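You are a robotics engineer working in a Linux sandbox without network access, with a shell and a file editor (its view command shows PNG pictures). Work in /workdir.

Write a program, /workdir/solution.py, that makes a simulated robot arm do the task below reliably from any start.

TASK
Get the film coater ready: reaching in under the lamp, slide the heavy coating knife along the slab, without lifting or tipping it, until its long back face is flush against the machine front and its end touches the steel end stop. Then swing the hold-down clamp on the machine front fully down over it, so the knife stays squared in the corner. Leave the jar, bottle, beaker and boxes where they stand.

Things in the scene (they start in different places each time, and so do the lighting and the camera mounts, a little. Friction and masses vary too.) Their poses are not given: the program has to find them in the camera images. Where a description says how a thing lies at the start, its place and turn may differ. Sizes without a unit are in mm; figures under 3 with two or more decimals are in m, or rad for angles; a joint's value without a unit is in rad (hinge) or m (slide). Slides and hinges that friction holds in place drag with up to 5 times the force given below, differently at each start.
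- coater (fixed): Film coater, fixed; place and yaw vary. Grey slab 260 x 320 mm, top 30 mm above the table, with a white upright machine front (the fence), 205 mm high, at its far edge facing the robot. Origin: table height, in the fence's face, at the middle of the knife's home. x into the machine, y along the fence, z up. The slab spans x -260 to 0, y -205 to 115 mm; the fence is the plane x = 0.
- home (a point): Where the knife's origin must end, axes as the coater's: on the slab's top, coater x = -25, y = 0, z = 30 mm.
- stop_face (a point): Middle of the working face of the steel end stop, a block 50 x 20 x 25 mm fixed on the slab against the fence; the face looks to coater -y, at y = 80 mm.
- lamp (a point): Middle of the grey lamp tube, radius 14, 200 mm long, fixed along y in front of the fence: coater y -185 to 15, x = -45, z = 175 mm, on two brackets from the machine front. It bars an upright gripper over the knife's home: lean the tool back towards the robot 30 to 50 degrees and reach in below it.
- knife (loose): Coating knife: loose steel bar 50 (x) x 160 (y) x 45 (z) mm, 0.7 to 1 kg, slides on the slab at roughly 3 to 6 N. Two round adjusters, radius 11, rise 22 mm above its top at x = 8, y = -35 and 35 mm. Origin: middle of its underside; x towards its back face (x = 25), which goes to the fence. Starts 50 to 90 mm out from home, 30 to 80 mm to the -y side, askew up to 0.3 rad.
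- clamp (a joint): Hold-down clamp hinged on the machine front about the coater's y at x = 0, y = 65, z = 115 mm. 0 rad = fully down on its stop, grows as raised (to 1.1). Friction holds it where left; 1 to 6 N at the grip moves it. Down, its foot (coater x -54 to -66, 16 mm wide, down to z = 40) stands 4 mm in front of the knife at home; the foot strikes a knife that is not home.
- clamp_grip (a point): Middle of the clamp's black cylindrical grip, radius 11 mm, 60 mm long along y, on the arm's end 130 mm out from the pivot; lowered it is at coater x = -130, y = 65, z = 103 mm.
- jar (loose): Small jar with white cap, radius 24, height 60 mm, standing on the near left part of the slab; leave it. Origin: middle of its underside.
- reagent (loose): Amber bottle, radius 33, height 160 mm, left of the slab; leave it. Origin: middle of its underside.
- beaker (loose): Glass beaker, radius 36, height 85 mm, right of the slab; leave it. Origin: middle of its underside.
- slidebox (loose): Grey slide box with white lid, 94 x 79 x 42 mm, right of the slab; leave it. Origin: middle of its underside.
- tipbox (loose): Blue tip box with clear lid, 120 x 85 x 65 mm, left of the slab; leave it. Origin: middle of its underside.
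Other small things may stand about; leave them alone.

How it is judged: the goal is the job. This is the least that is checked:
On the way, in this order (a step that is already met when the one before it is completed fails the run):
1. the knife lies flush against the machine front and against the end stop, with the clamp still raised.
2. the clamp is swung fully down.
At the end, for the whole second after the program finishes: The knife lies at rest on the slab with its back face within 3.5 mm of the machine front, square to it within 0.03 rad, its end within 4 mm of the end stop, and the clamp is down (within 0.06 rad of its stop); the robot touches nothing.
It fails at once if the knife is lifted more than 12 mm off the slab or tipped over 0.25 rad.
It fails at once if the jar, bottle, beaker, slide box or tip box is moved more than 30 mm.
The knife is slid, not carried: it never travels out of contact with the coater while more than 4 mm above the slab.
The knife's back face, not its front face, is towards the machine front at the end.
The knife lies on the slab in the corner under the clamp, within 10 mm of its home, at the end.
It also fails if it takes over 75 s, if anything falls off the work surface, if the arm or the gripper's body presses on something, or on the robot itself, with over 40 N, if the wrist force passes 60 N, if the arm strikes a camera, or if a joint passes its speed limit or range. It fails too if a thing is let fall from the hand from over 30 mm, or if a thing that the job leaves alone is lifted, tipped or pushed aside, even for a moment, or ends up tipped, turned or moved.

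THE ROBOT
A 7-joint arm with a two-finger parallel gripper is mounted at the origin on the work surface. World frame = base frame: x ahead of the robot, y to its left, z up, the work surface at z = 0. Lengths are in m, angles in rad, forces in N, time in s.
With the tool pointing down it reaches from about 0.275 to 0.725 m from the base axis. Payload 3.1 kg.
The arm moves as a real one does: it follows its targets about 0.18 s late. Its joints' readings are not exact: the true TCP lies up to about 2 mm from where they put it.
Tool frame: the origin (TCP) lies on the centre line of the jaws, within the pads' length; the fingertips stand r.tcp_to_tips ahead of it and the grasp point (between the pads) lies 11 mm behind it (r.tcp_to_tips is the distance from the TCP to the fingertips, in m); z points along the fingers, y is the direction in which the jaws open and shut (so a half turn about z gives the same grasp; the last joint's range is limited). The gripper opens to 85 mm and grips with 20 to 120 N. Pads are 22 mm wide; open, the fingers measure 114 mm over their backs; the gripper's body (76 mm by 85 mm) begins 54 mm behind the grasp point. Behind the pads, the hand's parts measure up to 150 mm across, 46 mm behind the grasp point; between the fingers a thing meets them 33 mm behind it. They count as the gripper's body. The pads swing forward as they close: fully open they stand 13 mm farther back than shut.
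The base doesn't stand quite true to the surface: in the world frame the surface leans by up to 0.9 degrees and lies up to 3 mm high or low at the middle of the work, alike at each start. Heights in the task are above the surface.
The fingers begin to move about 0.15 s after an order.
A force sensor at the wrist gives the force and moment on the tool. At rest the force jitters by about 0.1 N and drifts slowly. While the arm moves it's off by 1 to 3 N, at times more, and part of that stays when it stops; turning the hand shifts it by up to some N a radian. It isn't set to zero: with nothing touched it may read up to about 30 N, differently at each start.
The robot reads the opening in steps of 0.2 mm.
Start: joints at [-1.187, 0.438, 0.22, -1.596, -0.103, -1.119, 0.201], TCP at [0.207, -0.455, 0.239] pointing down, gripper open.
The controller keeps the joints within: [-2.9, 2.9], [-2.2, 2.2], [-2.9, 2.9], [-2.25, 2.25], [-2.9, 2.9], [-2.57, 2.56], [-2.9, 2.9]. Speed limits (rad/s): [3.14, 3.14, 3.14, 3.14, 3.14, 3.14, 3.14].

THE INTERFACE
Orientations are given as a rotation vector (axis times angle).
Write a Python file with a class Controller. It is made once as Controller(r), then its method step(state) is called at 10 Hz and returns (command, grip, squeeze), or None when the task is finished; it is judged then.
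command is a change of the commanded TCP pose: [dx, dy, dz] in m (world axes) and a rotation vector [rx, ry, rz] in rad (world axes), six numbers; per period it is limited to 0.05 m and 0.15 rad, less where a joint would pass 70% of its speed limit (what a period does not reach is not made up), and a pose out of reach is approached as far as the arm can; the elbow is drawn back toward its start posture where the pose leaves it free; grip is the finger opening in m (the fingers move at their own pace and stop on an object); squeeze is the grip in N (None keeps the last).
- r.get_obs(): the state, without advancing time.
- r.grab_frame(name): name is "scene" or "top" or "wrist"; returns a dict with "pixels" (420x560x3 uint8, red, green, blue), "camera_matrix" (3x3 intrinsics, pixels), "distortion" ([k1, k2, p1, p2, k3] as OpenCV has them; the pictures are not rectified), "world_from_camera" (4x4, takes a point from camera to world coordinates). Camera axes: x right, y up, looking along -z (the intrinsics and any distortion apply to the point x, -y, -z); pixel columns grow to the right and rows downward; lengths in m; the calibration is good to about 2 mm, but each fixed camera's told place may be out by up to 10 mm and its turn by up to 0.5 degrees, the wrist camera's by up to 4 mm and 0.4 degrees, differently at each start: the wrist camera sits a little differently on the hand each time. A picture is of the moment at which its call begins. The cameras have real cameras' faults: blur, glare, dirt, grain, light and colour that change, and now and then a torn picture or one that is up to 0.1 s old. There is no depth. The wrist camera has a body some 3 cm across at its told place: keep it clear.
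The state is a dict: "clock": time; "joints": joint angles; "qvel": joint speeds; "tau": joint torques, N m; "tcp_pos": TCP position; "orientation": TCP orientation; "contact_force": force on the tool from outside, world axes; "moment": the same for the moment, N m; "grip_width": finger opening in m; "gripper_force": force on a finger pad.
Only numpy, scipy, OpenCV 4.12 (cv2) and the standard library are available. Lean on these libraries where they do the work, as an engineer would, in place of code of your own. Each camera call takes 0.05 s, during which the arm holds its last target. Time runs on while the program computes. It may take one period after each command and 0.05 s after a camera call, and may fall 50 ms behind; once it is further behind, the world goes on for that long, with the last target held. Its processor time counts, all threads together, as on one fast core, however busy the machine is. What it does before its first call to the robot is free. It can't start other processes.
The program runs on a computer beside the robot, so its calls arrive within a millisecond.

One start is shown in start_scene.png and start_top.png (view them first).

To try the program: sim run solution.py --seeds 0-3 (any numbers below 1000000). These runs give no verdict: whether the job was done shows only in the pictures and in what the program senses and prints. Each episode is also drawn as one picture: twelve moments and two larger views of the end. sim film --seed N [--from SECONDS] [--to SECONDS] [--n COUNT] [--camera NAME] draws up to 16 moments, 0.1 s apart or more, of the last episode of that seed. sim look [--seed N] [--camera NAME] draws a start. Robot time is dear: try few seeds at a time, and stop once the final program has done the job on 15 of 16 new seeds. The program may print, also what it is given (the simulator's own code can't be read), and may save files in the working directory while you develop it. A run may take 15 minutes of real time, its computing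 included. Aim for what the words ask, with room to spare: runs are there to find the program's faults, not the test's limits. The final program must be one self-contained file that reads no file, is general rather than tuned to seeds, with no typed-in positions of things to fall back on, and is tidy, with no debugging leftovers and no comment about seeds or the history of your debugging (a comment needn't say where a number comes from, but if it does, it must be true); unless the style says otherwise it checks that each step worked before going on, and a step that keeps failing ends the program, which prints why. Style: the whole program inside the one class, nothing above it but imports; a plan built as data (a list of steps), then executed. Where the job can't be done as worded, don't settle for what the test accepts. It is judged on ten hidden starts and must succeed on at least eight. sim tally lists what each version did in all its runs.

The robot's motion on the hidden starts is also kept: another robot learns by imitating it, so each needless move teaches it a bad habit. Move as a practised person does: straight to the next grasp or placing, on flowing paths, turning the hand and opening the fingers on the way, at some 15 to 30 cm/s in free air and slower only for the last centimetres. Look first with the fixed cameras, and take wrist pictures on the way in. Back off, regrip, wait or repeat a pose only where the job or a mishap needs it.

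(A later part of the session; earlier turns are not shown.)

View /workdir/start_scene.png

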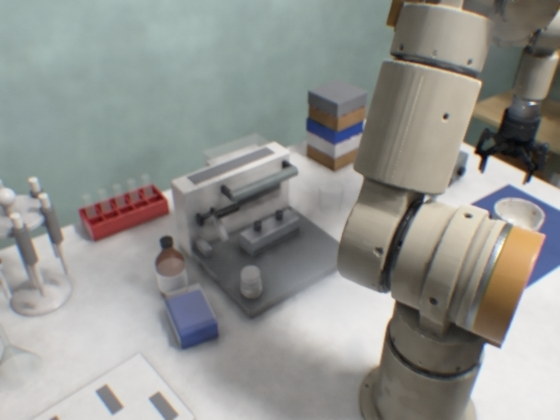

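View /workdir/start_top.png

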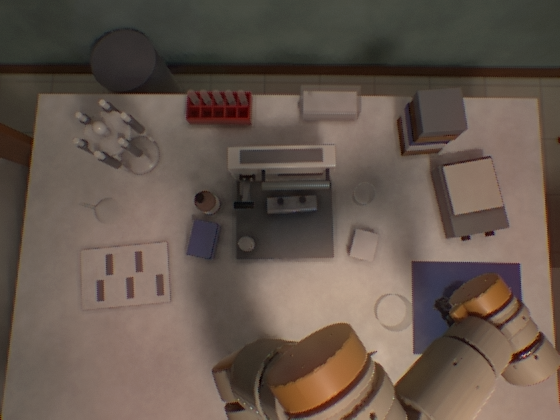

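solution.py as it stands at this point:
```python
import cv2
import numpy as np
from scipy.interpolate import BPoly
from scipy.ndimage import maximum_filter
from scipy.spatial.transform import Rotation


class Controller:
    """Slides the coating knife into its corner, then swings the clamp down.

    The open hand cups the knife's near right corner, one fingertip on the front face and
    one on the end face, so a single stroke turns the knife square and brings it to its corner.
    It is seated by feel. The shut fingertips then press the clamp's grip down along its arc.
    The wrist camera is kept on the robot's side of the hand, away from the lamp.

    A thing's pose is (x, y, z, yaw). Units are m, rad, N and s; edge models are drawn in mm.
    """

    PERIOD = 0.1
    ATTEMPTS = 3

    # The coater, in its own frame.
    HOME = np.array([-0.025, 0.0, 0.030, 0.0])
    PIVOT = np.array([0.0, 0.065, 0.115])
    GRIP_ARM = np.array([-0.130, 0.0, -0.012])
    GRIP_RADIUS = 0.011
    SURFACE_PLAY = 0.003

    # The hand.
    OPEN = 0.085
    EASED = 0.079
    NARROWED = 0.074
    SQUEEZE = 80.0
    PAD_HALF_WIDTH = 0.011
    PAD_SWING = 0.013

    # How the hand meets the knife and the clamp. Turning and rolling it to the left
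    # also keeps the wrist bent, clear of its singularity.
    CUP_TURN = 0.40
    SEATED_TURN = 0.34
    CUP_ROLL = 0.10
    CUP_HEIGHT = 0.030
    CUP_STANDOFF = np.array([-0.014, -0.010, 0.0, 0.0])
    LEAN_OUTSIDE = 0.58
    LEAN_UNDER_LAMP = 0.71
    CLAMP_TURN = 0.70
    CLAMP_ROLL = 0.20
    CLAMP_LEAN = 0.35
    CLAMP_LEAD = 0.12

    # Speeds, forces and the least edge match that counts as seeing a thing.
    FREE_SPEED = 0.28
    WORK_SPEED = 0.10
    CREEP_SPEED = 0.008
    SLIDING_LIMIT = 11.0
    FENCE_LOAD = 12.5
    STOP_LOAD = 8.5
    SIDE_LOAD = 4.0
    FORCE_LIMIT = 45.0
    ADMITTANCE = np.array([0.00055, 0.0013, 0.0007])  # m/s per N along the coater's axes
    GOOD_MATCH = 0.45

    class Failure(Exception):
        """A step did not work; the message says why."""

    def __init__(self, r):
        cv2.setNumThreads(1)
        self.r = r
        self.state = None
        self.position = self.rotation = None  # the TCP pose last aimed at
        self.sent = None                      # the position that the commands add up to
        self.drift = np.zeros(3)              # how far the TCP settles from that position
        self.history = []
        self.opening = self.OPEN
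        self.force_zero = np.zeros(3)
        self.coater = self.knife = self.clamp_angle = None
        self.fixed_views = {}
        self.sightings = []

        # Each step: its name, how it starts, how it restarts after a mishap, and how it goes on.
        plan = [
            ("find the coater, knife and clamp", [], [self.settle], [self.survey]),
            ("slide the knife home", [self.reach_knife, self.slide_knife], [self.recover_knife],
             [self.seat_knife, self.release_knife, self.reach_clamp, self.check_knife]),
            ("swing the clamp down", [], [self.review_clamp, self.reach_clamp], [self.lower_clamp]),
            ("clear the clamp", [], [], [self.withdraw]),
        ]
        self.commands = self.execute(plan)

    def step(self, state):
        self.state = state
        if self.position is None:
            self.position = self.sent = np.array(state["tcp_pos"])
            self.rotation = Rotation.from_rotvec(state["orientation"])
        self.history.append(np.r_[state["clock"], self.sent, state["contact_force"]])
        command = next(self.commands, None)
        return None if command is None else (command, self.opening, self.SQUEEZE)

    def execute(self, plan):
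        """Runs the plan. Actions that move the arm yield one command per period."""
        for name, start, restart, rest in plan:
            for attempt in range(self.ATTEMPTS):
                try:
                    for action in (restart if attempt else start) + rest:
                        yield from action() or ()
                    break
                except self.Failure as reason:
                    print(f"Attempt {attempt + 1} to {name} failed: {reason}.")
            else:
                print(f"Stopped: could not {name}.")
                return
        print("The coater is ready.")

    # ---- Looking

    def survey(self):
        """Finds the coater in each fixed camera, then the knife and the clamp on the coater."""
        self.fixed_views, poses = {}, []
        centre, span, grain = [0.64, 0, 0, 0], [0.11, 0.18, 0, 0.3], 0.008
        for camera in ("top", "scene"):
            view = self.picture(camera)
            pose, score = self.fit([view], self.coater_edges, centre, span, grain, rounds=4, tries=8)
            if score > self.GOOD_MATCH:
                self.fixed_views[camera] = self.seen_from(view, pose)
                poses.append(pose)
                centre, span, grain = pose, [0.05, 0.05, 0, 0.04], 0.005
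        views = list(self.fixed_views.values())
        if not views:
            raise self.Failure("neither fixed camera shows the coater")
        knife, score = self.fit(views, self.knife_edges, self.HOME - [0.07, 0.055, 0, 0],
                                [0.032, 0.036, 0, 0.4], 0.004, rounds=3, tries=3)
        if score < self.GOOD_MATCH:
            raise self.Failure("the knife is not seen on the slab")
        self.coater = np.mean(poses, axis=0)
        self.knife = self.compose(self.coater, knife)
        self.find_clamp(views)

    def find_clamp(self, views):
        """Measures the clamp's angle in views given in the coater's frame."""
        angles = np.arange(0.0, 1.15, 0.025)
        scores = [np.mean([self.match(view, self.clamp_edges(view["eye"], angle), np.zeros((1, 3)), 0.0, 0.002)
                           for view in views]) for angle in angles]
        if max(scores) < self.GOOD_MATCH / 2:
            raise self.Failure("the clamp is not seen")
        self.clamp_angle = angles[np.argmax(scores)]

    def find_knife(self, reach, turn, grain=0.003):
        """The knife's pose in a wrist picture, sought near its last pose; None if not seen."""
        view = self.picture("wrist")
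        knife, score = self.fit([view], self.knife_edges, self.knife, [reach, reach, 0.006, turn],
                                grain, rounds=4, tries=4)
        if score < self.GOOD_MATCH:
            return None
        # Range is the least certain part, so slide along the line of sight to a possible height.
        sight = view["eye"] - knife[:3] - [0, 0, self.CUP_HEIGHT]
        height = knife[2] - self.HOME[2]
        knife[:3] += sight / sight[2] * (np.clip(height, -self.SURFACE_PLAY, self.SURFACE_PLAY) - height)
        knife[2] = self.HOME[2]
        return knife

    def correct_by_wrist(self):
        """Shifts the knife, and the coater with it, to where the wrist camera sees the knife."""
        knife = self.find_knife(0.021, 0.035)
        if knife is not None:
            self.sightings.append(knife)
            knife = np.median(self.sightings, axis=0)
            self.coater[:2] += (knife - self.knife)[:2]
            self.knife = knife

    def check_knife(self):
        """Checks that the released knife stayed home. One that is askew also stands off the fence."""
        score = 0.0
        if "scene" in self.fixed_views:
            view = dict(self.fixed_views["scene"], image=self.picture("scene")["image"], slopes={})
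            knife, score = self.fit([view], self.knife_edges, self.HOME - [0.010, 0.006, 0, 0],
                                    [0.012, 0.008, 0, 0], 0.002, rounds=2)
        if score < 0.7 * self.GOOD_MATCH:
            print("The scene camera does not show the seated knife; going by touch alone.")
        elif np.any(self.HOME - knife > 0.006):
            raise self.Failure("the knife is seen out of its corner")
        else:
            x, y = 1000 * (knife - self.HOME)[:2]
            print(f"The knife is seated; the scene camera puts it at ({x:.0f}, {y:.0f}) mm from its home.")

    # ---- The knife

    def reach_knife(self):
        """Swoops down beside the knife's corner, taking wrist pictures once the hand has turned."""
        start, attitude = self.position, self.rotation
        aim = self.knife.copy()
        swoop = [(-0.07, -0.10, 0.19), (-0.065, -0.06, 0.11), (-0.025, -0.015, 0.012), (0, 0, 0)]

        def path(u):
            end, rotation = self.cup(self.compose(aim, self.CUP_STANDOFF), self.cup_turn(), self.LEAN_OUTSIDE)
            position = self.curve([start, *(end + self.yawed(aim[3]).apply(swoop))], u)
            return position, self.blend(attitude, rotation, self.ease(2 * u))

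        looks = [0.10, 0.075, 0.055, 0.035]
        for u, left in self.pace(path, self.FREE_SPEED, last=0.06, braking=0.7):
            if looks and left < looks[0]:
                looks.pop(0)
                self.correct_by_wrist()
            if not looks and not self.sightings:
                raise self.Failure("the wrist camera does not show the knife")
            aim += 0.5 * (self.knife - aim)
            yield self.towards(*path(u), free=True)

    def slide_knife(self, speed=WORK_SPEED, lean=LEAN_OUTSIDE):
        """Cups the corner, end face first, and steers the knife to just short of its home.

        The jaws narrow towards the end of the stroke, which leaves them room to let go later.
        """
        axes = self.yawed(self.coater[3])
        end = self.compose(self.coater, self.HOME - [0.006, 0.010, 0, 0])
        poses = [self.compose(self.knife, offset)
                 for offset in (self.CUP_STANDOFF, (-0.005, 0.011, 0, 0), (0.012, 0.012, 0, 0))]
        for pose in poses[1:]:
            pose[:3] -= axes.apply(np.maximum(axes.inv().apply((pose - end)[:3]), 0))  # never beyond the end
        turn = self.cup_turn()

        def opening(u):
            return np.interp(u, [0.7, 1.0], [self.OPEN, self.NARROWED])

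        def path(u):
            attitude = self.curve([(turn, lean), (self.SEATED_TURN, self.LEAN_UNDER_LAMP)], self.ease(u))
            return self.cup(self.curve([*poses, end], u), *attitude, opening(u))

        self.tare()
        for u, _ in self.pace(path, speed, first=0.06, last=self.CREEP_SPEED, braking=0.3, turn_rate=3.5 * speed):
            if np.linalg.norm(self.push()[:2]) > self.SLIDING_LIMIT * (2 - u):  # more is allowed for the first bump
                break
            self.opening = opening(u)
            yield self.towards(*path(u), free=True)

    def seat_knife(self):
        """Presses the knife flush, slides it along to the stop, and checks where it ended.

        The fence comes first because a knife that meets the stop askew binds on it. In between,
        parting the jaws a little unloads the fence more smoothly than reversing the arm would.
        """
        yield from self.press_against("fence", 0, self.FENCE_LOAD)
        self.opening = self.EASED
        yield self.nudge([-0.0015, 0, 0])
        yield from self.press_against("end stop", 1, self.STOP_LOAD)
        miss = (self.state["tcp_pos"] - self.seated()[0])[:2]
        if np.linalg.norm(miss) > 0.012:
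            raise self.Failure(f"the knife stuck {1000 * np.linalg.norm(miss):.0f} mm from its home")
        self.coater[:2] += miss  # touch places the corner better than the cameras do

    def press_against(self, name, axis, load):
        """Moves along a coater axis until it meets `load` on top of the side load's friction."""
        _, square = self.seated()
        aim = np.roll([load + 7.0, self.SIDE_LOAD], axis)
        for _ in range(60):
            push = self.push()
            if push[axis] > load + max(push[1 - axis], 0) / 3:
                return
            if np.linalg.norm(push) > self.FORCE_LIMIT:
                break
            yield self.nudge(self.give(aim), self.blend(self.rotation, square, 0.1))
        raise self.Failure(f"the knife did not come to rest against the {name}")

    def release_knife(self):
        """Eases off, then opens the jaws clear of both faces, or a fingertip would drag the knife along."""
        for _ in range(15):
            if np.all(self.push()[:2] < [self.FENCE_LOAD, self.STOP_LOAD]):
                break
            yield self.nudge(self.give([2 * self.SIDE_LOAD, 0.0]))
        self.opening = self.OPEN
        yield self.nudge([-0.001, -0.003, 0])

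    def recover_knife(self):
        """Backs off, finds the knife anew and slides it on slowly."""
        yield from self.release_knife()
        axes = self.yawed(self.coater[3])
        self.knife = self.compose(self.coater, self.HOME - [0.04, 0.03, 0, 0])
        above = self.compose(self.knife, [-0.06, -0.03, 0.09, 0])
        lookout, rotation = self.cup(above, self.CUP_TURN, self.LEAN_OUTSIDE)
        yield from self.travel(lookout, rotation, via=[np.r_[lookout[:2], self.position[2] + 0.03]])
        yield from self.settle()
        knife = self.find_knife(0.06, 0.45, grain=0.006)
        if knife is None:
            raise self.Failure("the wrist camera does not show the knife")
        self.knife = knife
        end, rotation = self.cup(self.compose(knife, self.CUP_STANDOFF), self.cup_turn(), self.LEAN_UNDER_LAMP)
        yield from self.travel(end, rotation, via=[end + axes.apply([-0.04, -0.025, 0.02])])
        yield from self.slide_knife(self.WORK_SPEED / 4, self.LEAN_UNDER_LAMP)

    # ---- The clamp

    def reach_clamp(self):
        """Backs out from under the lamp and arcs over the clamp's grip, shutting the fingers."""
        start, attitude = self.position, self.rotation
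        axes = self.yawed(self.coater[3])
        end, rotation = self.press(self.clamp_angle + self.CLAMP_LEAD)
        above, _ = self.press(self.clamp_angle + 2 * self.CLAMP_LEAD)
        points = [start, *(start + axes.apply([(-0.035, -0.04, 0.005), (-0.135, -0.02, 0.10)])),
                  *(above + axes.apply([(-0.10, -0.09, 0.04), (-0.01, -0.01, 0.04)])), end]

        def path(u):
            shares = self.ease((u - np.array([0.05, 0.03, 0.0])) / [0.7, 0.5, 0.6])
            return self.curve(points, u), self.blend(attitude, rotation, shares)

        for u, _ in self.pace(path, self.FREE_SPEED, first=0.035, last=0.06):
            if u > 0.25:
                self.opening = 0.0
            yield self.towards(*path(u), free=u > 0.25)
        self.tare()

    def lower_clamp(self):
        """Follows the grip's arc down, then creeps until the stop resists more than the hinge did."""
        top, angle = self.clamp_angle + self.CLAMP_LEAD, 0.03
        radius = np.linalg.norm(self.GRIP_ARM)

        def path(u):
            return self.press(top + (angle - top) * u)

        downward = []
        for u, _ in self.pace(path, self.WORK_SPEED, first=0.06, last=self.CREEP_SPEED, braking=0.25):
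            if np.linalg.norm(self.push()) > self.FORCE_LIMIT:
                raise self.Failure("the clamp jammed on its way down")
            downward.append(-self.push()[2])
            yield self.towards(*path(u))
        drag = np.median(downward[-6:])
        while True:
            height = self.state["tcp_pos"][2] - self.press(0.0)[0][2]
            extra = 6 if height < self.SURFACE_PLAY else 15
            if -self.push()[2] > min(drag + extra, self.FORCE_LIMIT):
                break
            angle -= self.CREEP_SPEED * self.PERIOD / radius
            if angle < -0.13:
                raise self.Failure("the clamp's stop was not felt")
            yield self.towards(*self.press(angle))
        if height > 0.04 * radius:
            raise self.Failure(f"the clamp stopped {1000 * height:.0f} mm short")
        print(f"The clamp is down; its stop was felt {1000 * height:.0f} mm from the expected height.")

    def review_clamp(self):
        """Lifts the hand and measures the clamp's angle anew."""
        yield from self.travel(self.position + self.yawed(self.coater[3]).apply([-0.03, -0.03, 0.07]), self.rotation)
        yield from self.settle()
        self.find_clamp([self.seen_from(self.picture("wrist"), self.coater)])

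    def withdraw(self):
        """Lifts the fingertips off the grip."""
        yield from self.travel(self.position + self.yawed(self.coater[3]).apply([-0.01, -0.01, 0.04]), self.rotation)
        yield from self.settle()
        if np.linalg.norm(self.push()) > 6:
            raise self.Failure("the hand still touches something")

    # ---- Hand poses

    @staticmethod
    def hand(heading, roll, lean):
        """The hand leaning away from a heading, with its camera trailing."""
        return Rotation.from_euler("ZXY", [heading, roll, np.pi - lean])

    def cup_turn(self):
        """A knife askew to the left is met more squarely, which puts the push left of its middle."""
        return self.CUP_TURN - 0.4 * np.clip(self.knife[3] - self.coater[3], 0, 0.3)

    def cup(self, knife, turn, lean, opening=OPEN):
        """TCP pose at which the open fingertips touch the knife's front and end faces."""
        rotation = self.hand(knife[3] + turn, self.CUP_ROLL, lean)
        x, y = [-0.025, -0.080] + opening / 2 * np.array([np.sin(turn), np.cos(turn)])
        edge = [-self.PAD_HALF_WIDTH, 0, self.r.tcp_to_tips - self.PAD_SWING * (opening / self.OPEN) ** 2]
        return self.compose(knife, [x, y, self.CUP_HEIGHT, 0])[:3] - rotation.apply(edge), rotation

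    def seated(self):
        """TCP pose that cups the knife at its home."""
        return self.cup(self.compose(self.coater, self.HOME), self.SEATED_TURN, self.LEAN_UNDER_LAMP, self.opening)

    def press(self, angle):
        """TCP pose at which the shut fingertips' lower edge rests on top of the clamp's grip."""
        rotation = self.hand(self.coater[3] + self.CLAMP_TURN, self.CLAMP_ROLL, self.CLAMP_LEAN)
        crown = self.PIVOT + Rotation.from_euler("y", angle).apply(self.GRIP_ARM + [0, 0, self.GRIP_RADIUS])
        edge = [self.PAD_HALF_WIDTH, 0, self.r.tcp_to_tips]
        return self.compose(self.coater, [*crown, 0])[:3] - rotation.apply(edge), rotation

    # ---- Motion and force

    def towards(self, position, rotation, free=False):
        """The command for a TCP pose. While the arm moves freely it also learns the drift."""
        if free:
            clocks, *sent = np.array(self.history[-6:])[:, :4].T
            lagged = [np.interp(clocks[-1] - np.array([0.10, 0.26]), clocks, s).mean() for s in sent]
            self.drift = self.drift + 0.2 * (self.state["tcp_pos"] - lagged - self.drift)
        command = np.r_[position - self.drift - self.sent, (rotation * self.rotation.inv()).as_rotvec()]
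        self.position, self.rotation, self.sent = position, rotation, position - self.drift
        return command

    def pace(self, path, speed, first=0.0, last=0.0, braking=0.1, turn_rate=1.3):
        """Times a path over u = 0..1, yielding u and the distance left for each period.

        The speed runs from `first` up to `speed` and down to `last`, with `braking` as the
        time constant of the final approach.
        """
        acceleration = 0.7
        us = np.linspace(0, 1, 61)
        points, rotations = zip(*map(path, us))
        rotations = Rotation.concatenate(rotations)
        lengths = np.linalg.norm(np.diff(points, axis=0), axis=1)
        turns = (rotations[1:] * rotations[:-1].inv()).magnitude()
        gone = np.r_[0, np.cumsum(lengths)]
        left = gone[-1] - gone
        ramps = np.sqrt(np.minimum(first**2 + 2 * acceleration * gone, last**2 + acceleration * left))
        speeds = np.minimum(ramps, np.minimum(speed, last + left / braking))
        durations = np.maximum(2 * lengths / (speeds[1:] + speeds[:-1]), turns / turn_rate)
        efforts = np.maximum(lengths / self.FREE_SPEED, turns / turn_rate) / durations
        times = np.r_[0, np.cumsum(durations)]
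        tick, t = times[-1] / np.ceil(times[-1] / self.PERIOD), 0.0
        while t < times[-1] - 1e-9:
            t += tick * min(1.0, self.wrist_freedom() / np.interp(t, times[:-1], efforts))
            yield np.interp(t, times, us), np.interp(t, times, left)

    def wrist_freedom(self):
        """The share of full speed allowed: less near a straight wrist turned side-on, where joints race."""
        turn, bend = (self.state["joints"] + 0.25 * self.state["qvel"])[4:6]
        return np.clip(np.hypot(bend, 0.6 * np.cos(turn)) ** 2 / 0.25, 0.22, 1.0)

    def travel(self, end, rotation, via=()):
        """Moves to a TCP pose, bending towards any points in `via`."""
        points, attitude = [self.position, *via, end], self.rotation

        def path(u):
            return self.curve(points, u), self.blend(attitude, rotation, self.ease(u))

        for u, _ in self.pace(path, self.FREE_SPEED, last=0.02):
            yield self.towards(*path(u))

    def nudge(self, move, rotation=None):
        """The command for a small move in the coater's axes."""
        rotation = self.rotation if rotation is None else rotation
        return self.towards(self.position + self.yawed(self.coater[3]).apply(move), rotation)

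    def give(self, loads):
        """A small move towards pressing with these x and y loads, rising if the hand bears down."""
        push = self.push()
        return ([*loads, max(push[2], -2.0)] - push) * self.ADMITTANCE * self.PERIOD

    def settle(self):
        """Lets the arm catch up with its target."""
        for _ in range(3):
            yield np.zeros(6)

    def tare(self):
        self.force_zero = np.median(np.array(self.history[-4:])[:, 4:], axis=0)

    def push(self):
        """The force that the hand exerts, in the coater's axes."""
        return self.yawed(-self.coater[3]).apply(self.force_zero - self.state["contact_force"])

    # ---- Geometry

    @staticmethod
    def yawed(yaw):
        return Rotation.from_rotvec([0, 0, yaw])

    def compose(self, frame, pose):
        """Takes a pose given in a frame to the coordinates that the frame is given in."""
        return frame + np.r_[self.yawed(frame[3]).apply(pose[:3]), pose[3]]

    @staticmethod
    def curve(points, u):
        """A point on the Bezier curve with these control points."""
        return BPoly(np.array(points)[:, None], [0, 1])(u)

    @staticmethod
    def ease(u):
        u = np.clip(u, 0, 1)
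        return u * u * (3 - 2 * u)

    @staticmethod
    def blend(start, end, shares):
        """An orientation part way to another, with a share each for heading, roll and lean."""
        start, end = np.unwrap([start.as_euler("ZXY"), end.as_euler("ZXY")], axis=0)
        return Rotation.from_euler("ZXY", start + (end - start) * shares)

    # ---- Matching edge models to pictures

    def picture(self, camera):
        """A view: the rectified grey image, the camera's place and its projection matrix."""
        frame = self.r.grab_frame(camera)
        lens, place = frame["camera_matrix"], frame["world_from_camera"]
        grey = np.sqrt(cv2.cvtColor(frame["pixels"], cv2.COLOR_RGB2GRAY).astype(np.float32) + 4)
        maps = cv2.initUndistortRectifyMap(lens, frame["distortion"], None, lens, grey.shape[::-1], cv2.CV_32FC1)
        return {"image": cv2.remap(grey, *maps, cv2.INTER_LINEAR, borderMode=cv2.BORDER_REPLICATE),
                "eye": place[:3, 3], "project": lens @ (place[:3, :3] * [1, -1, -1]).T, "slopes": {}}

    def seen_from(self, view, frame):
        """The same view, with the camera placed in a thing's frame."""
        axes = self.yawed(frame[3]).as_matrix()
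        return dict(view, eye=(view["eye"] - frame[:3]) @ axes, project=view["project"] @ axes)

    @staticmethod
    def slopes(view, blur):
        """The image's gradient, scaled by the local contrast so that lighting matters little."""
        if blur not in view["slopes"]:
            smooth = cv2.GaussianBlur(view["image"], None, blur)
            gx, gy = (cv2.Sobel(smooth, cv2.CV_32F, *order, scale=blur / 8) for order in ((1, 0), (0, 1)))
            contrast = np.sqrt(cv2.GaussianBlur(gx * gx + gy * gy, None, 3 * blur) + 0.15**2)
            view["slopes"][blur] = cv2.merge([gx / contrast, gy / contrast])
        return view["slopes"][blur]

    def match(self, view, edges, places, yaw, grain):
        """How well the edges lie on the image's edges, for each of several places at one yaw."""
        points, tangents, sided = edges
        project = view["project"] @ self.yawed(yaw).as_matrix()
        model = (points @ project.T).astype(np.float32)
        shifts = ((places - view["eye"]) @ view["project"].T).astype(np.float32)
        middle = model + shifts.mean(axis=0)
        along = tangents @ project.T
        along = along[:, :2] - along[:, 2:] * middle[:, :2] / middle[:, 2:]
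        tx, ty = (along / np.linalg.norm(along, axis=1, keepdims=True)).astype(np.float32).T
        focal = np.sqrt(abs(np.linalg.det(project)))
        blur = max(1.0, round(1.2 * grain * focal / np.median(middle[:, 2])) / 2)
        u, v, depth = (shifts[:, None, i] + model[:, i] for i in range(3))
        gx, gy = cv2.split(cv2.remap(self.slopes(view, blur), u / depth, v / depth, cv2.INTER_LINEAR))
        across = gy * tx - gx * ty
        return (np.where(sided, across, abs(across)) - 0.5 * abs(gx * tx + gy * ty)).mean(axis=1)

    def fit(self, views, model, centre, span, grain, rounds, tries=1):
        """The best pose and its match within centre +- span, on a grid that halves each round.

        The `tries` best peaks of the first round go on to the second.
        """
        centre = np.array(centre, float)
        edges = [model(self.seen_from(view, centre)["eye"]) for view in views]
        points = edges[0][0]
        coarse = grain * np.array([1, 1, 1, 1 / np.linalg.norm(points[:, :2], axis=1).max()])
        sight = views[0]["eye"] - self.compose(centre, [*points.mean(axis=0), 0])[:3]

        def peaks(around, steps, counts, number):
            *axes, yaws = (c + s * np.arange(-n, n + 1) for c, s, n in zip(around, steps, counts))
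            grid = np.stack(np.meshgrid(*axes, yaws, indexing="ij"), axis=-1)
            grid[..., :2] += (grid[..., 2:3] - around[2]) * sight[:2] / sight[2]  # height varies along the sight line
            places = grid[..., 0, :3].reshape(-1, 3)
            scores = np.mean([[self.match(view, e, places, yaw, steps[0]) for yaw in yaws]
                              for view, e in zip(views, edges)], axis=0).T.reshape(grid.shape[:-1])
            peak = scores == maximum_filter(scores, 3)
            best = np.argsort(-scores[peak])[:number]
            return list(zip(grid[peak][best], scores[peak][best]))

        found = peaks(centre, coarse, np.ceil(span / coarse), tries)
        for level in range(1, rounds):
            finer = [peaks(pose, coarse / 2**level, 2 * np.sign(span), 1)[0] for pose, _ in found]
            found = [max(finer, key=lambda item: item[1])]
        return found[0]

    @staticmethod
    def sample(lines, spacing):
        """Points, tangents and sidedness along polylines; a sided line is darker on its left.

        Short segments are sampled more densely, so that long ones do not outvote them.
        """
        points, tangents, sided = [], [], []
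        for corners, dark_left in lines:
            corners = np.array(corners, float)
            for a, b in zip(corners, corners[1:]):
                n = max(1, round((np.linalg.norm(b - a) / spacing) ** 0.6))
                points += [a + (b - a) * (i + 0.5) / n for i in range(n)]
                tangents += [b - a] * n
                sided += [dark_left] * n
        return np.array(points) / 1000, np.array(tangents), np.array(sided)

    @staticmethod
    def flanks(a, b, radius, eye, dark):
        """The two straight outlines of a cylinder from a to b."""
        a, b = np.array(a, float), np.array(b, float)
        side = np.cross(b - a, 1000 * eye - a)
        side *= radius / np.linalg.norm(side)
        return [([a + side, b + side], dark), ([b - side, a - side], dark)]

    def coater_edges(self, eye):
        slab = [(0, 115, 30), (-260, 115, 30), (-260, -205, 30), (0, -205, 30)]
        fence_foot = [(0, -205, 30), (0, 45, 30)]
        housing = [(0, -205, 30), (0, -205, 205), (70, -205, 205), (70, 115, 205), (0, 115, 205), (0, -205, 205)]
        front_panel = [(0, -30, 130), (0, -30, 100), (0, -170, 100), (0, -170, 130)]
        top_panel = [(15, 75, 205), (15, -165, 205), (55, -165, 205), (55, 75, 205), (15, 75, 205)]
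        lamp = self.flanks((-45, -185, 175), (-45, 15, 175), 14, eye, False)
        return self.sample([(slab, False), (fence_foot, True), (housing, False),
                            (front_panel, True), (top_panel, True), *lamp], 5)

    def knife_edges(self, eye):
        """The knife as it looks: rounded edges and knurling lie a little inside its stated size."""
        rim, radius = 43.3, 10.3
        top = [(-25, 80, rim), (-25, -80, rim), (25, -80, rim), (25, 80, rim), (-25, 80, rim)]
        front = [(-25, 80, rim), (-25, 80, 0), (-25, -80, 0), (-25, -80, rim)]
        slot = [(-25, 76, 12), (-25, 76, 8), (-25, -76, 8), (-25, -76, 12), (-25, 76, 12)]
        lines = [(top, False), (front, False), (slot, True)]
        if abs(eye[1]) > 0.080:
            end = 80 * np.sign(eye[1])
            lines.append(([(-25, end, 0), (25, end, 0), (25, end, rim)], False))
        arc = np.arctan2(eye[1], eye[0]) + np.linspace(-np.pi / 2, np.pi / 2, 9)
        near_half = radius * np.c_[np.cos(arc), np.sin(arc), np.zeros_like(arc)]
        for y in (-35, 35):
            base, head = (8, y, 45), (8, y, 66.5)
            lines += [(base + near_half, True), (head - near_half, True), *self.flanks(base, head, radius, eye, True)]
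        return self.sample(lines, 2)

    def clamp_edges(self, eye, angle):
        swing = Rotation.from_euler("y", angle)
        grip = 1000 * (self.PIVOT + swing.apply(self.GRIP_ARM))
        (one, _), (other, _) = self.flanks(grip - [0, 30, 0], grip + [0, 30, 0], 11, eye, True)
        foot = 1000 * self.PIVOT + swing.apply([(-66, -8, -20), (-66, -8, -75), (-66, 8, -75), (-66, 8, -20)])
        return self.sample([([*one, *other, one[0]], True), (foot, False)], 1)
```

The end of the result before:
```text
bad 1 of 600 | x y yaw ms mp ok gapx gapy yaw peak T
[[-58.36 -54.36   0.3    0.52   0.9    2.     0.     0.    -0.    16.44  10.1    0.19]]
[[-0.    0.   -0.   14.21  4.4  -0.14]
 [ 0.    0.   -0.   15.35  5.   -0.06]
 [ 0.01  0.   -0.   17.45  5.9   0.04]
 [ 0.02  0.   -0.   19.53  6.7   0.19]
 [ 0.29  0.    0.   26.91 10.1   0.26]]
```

```bash
cd /workdir && for f in solution.py dev/debug_solution.py; do sed -i 's/\[0.11, 0.18, 0, 0.3\], 0.008$/[0.11, 0.18, 0, 0.3], 0.008  # the part of the table searched/' $f; done; grep -n 'table searched' solution.py; md5sum solution.py; sim run solution.py --seeds 100-103 | tee dev/final.txt
```

```text
119:        centre, span, grain = [0.64, 0, 0, 0], [0.11, 0.18, 0, 0.3], 0.008  # the part of the table searched
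68f30e476e3bc07098da62c4fc2af4e9  solution.py
seed 100: ran (14.8 s, 0.15 s of it while the program computed)
  peaks (forces smoothed over 0.04 s; joint_speed as a share of its limit): {'wrist_N': 23.93, 'joint_speed': 0.45}
  printed:
    The knife is seated; the scene camera puts it at (-2, -1) mm from its home.
    The clamp is down; its stop was felt -2 mm from the expected height.
    The coater is ready.
seed 101: ran (14.82 s, 0.17 s of it while the program computed)
  peaks (forces smoothed over 0.04 s; joint_speed as a share of its limit): {'wrist_N': 22.39, 'joint_speed': 0.47}
  printed:
    The knife is seated; the scene camera puts it at (-1, 4) mm from its home.
    The clamp is down; its stop was felt -2 mm from the expected height.
    The coater is ready.
seed 102: ran (15.49 s, 0.14 s of it while the program computed)
  peaks (forces smoothed over 0.04 s; joint_speed as a share of its limit): {'wrist_N': 26.91, 'joint_speed': 0.63}
  printed:
    The knife is seated; the scene camera puts it at (1, -5) mm from its home.
    The clamp is down; its stop was felt -2 mm from the expected height.
    The coater is ready.
seed 103: ran (13.2 s, 0.15 s of it while the program computed)
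  peaks (forces smoothed over 0.04 s; joint_speed as a share of its limit): {'wrist_N': 26.25, 'joint_speed': 0.39}
  printed:
    The scene camera does not show the seated knife; going by touch alone.
    The clamp is down; its stop was felt -2 mm from the expected height.
    The coater is ready.
seed 100 drawn, picture: /workdir/pics/film_63_100.png
seed 101 drawn, picture: /workdir/pics/film_63_101.png
seed 102 drawn, picture: /workdir/pics/film_63_102.png
seed 103 drawn, picture: /workdir/pics/film_63_103.png
4 run
```

View /workdir/pics/film_63_102.png

```bash
cd /workdir; sim film --help; for c in scene top wrist; do sim film --seed 102 --from 15.3 --to 15.4 --n 1 --camera $c; done; python -c "
import cv2,glob,os
for f in sorted(glob.glob('pics/*.png'),key=os.path.getmtime)[-4:]:print(f,cv2.imread(f).shape)"
```

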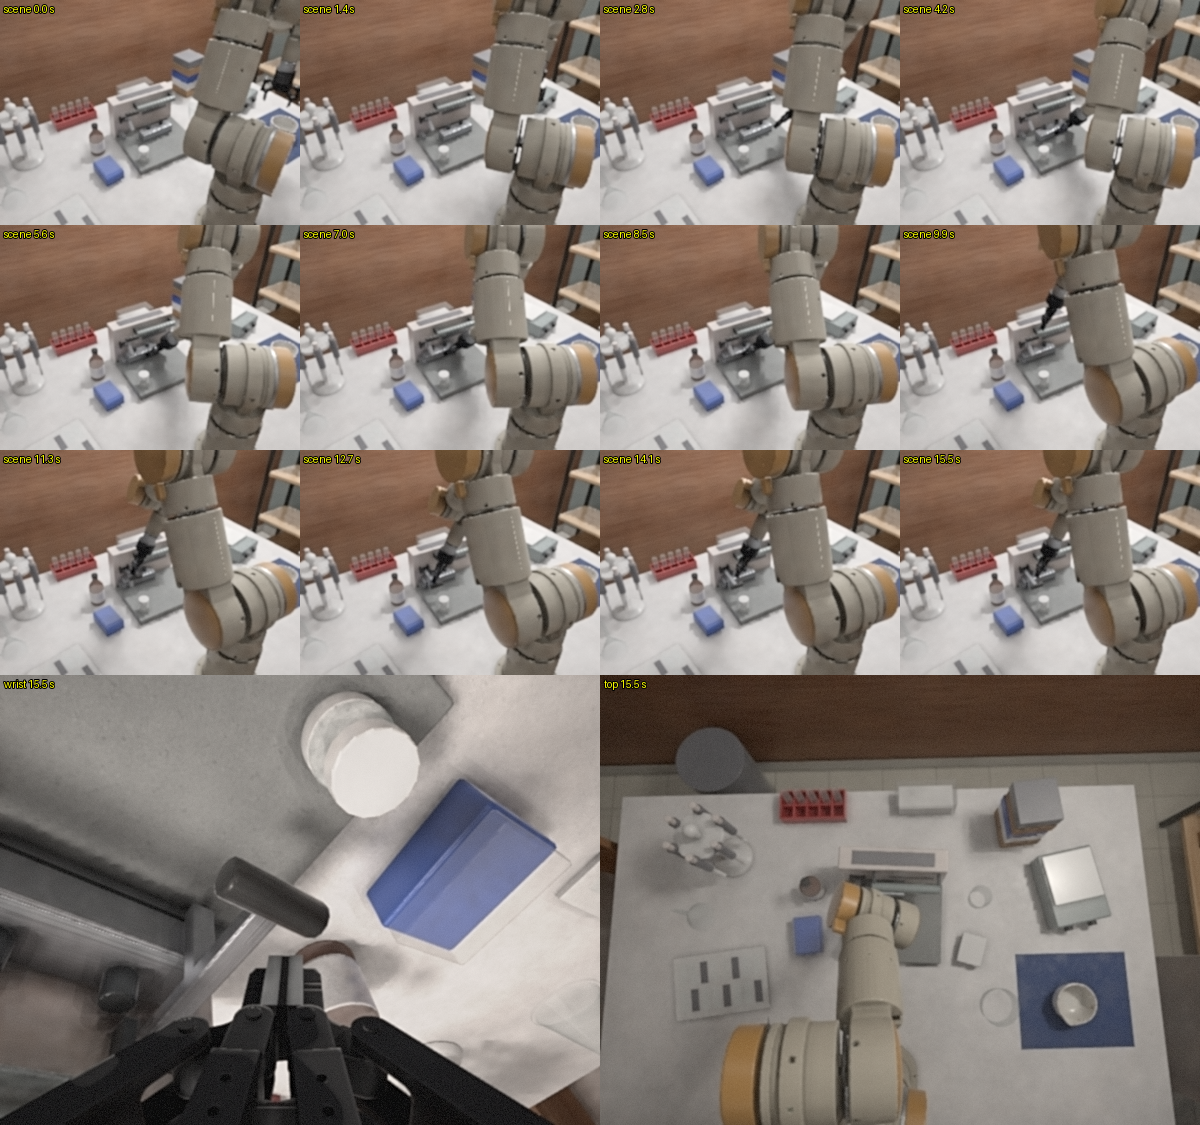

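```text
usage: sim film [-h] [--seed SEED] [--from START] [--to STOP] [--n N]
                [--camera CAMERA]

options:
  -h, --help       show this help message and exit
  --seed SEED
  --from START
  --to STOP
  --n N
  --camera CAMERA
picture: /workdir/pics/part_1_102.png
picture: /workdir/pics/part_2_102.png
picture: /workdir/pics/part_3_102.png
pics/film_63_103.png (1125, 1200, 3)
pics/part_1_102.png (450, 1200, 3)
pics/part_2_102.png (450, 1200, 3)
pics/part_3_102.png (450, 1200, 3)
```

```bash
cd /workdir; sim film --seed 102 --from 8.3 --to 10.5 --n 12 --camera wrist
```

View /workdir/pics/part_4_102.png

```text
picture: /workdir/pics/part_4_102.png
```

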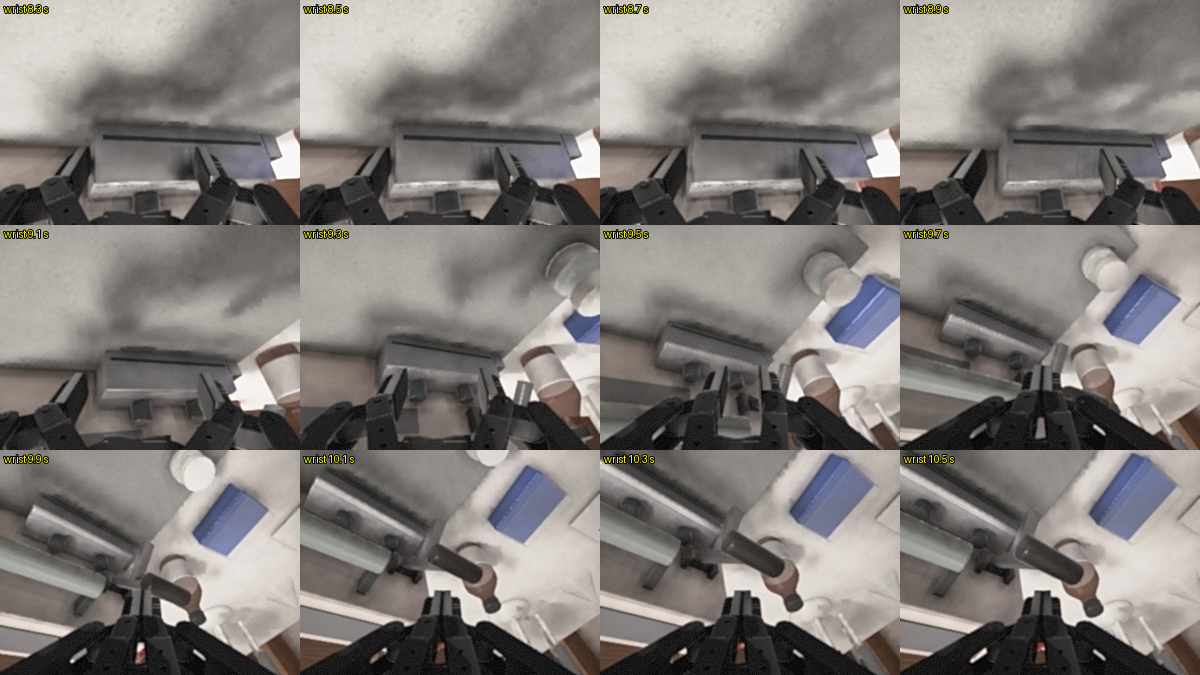

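```bash
cd /workdir; sim run solution.py --seeds 104-107 | tee -a dev/final.txt | grep -v drawn
cat > dev/fin.py <<'E'
import re,sys,subprocess,cv2,numpy as np
T={k:float(t) for k,t in re.findall(r'seed (\d+): ran \(([\d.]+) s',open('dev/final.txt').read())}
def film(k,a,b):
    o=subprocess.run(f'sim film --seed {k} --from {a:.1f} --to {b:.1f} --n 2 --camera wrist'.split(),capture_output=True,text=True).stdout
    im=cv2.imread(o.split()[-1]);return im[::-1,:600][:,::-1],im[::-1,600:][:,::-1]
def lift(a):
    a=a/255.;return (a**np.clip(np.log(.55)/np.log(np.median(a)+1e-3),.4,1.5)*255).astype('u1')
rows=[]
for k in sys.argv[1:]:
    a,b=film(k,T[k]-6.6,T[k]-5.7);c,_=film(k,T[k]-.1,T[k])
    r=np.hstack([lift(x[:280]) for x in (a,b,c)]);rows.append(cv2.putText(r,k,(5,272),0,.8,(0,0,255),2))
cv2.imwrite('dev/j.png',np.vstack(rows))
E
python dev/fin.py 100 101 102 103; cp dev/j.png dev/j1.png; python dev/fin.py 104 105 106 107
```

View /workdir/dev/j1.png

View /workdir/dev/j.png

```text
seed 104: ran (15.44 s, 0.09 s of it while the program computed)
  peaks (forces smoothed over 0.04 s; joint_speed as a share of its limit): {'wrist_N': 29.64, 'joint_speed': 0.63}
  printed:
    The knife is seated; the scene camera puts it at (-1, -3) mm from its home.
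    The clamp is down; its stop was felt -2 mm from the expected height.
    The coater is ready.
seed 105: ran (14.67 s, 0.23 s of it while the program computed)
  peaks (forces smoothed over 0.04 s; joint_speed as a share of its limit): {'wrist_N': 24.68, 'joint_speed': 0.46}
  printed:
    The scene camera does not show the seated knife; going by touch alone.
    The clamp is down; its stop was felt -2 mm from the expected height.
    The coater is ready.
seed 106: ran (33.37 s, 0.33 s of it while the program computed)
  peaks (forces smoothed over 0.04 s; joint_speed as a share of its limit): {'wrist_N': 24.36, 'joint_speed': 0.47}
  printed:
    Attempt 1 to slide the knife home failed: the knife is seen out of its corner.
    Attempt 2 to slide the knife home failed: the knife is seen out of its corner.
    The knife is seated; the scene camera puts it at (0, -5) mm from its home.
    The clamp is down; its stop was felt -2 mm from the expected height.
    The coater is ready.
seed 107: ran (13.81 s, 0.16 s of it while the program computed)
  peaks (forces smoothed over 0.04 s; joint_speed as a share of its limit): {'wrist_N': 25.58, 'joint_speed': 0.39}
  printed:
    The knife is seated; the scene camera puts it at (2, 3) mm from its home.
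    The clamp is down; its stop was felt -2 mm from the expected height.
    The coater is ready.
4 run
```

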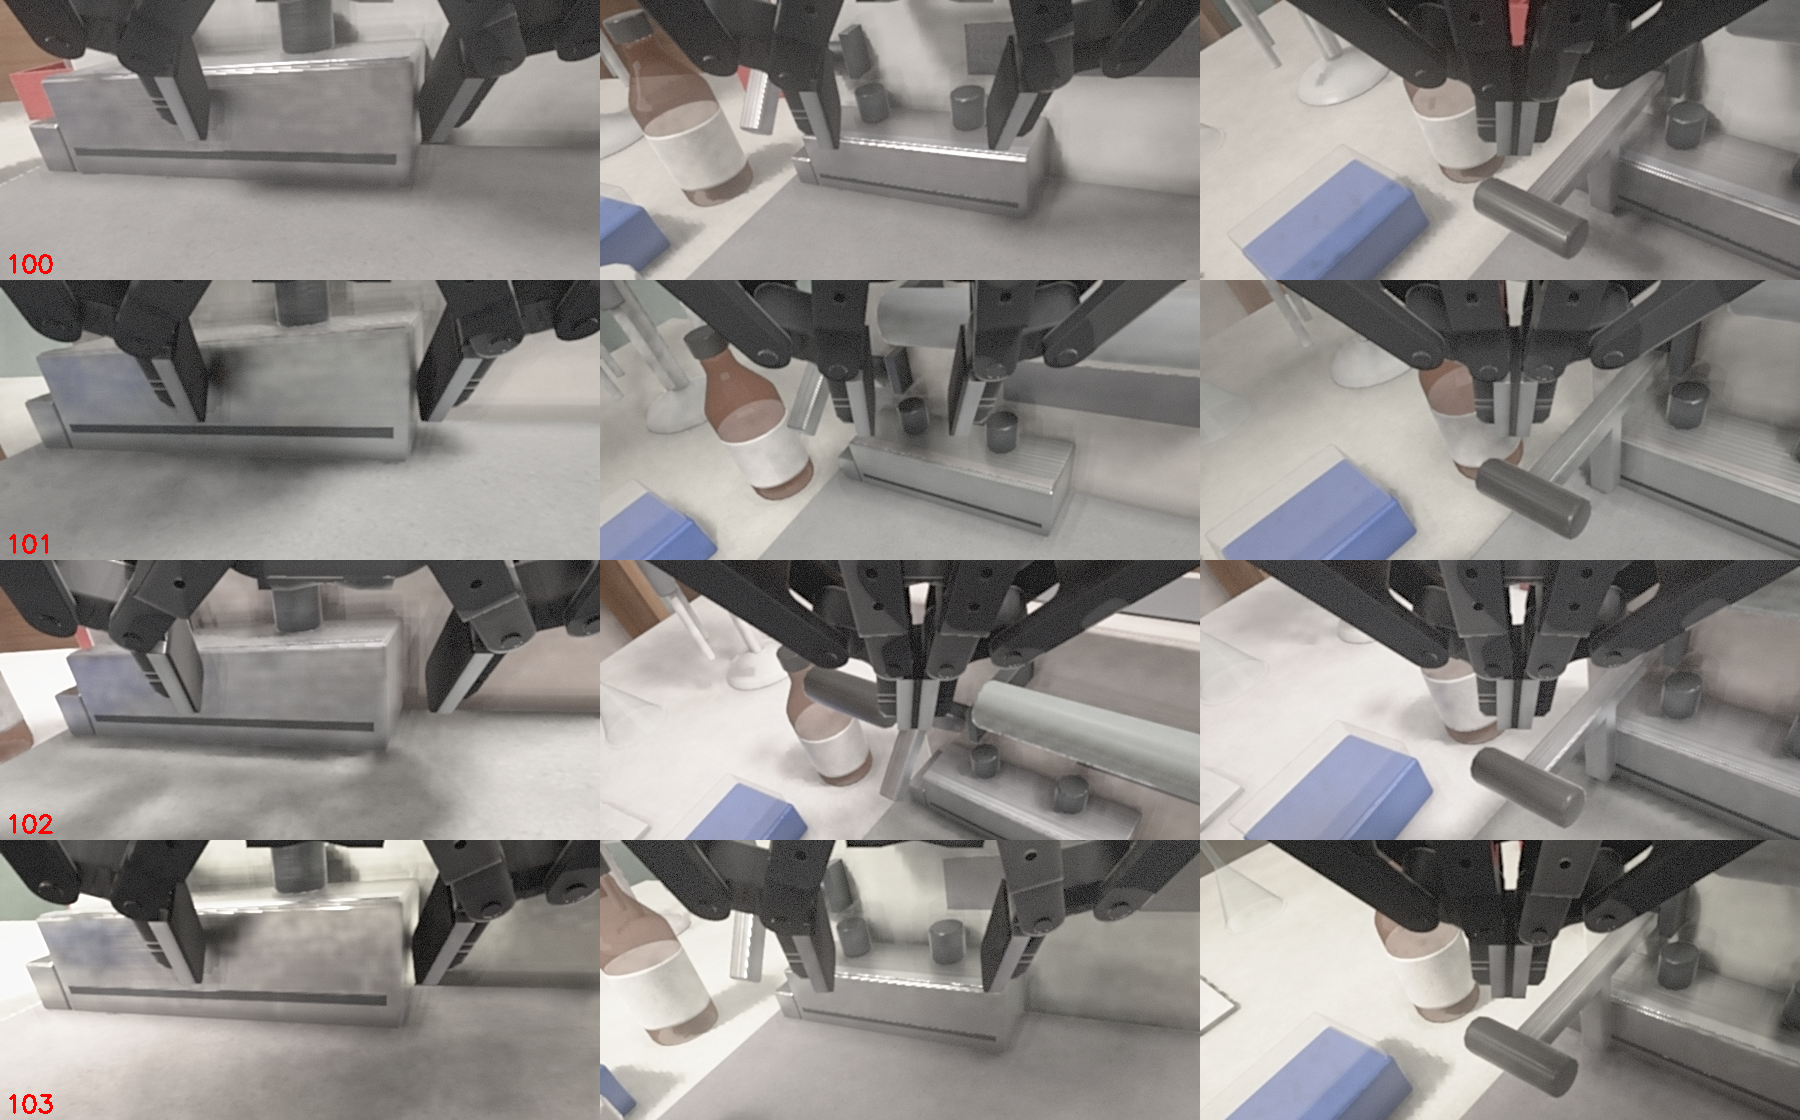

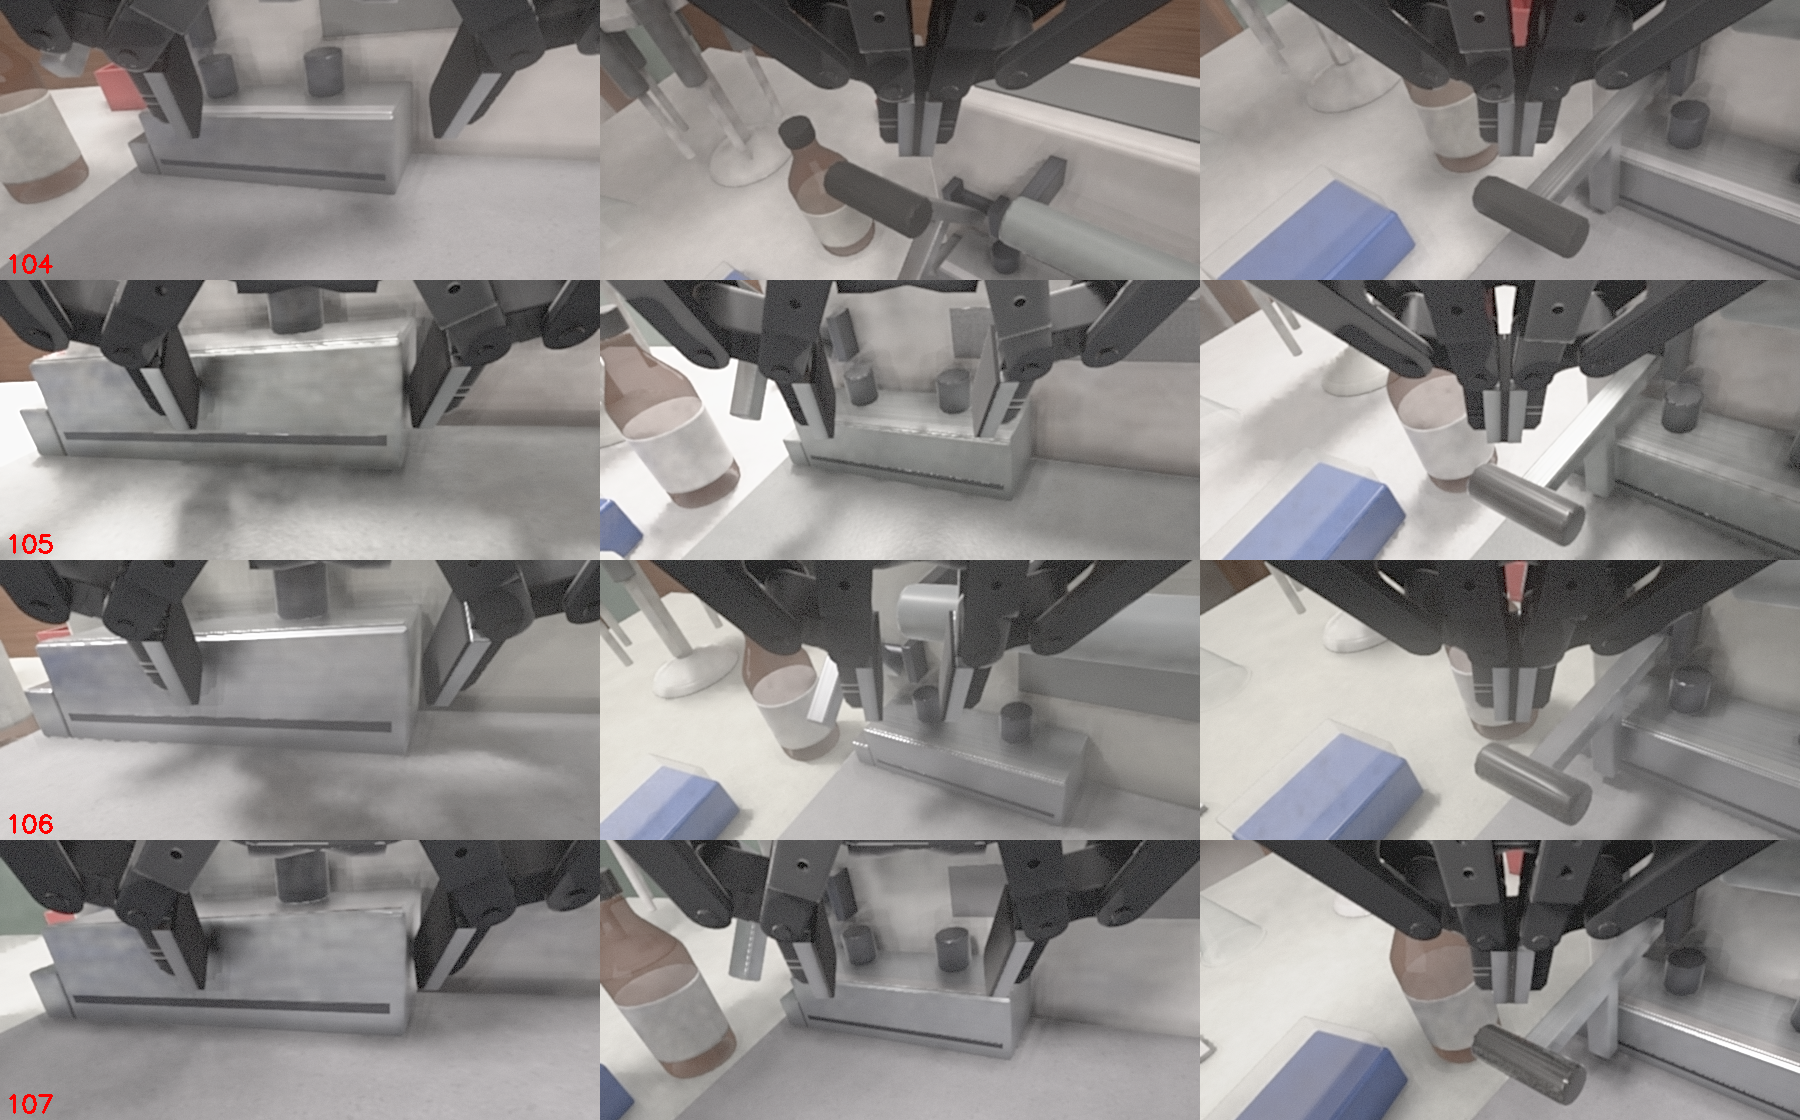

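```bash
cd /workdir; f=$(sim film --seed 106 --from 7.4 --to 9.2 --n 4 --camera wrist | awk '{print $2}'); python -c "
import cv2;a=cv2.imread('$f');cv2.imwrite('dev/j.png',a[::-1,::-1])"
```

View /workdir/dev/j.png

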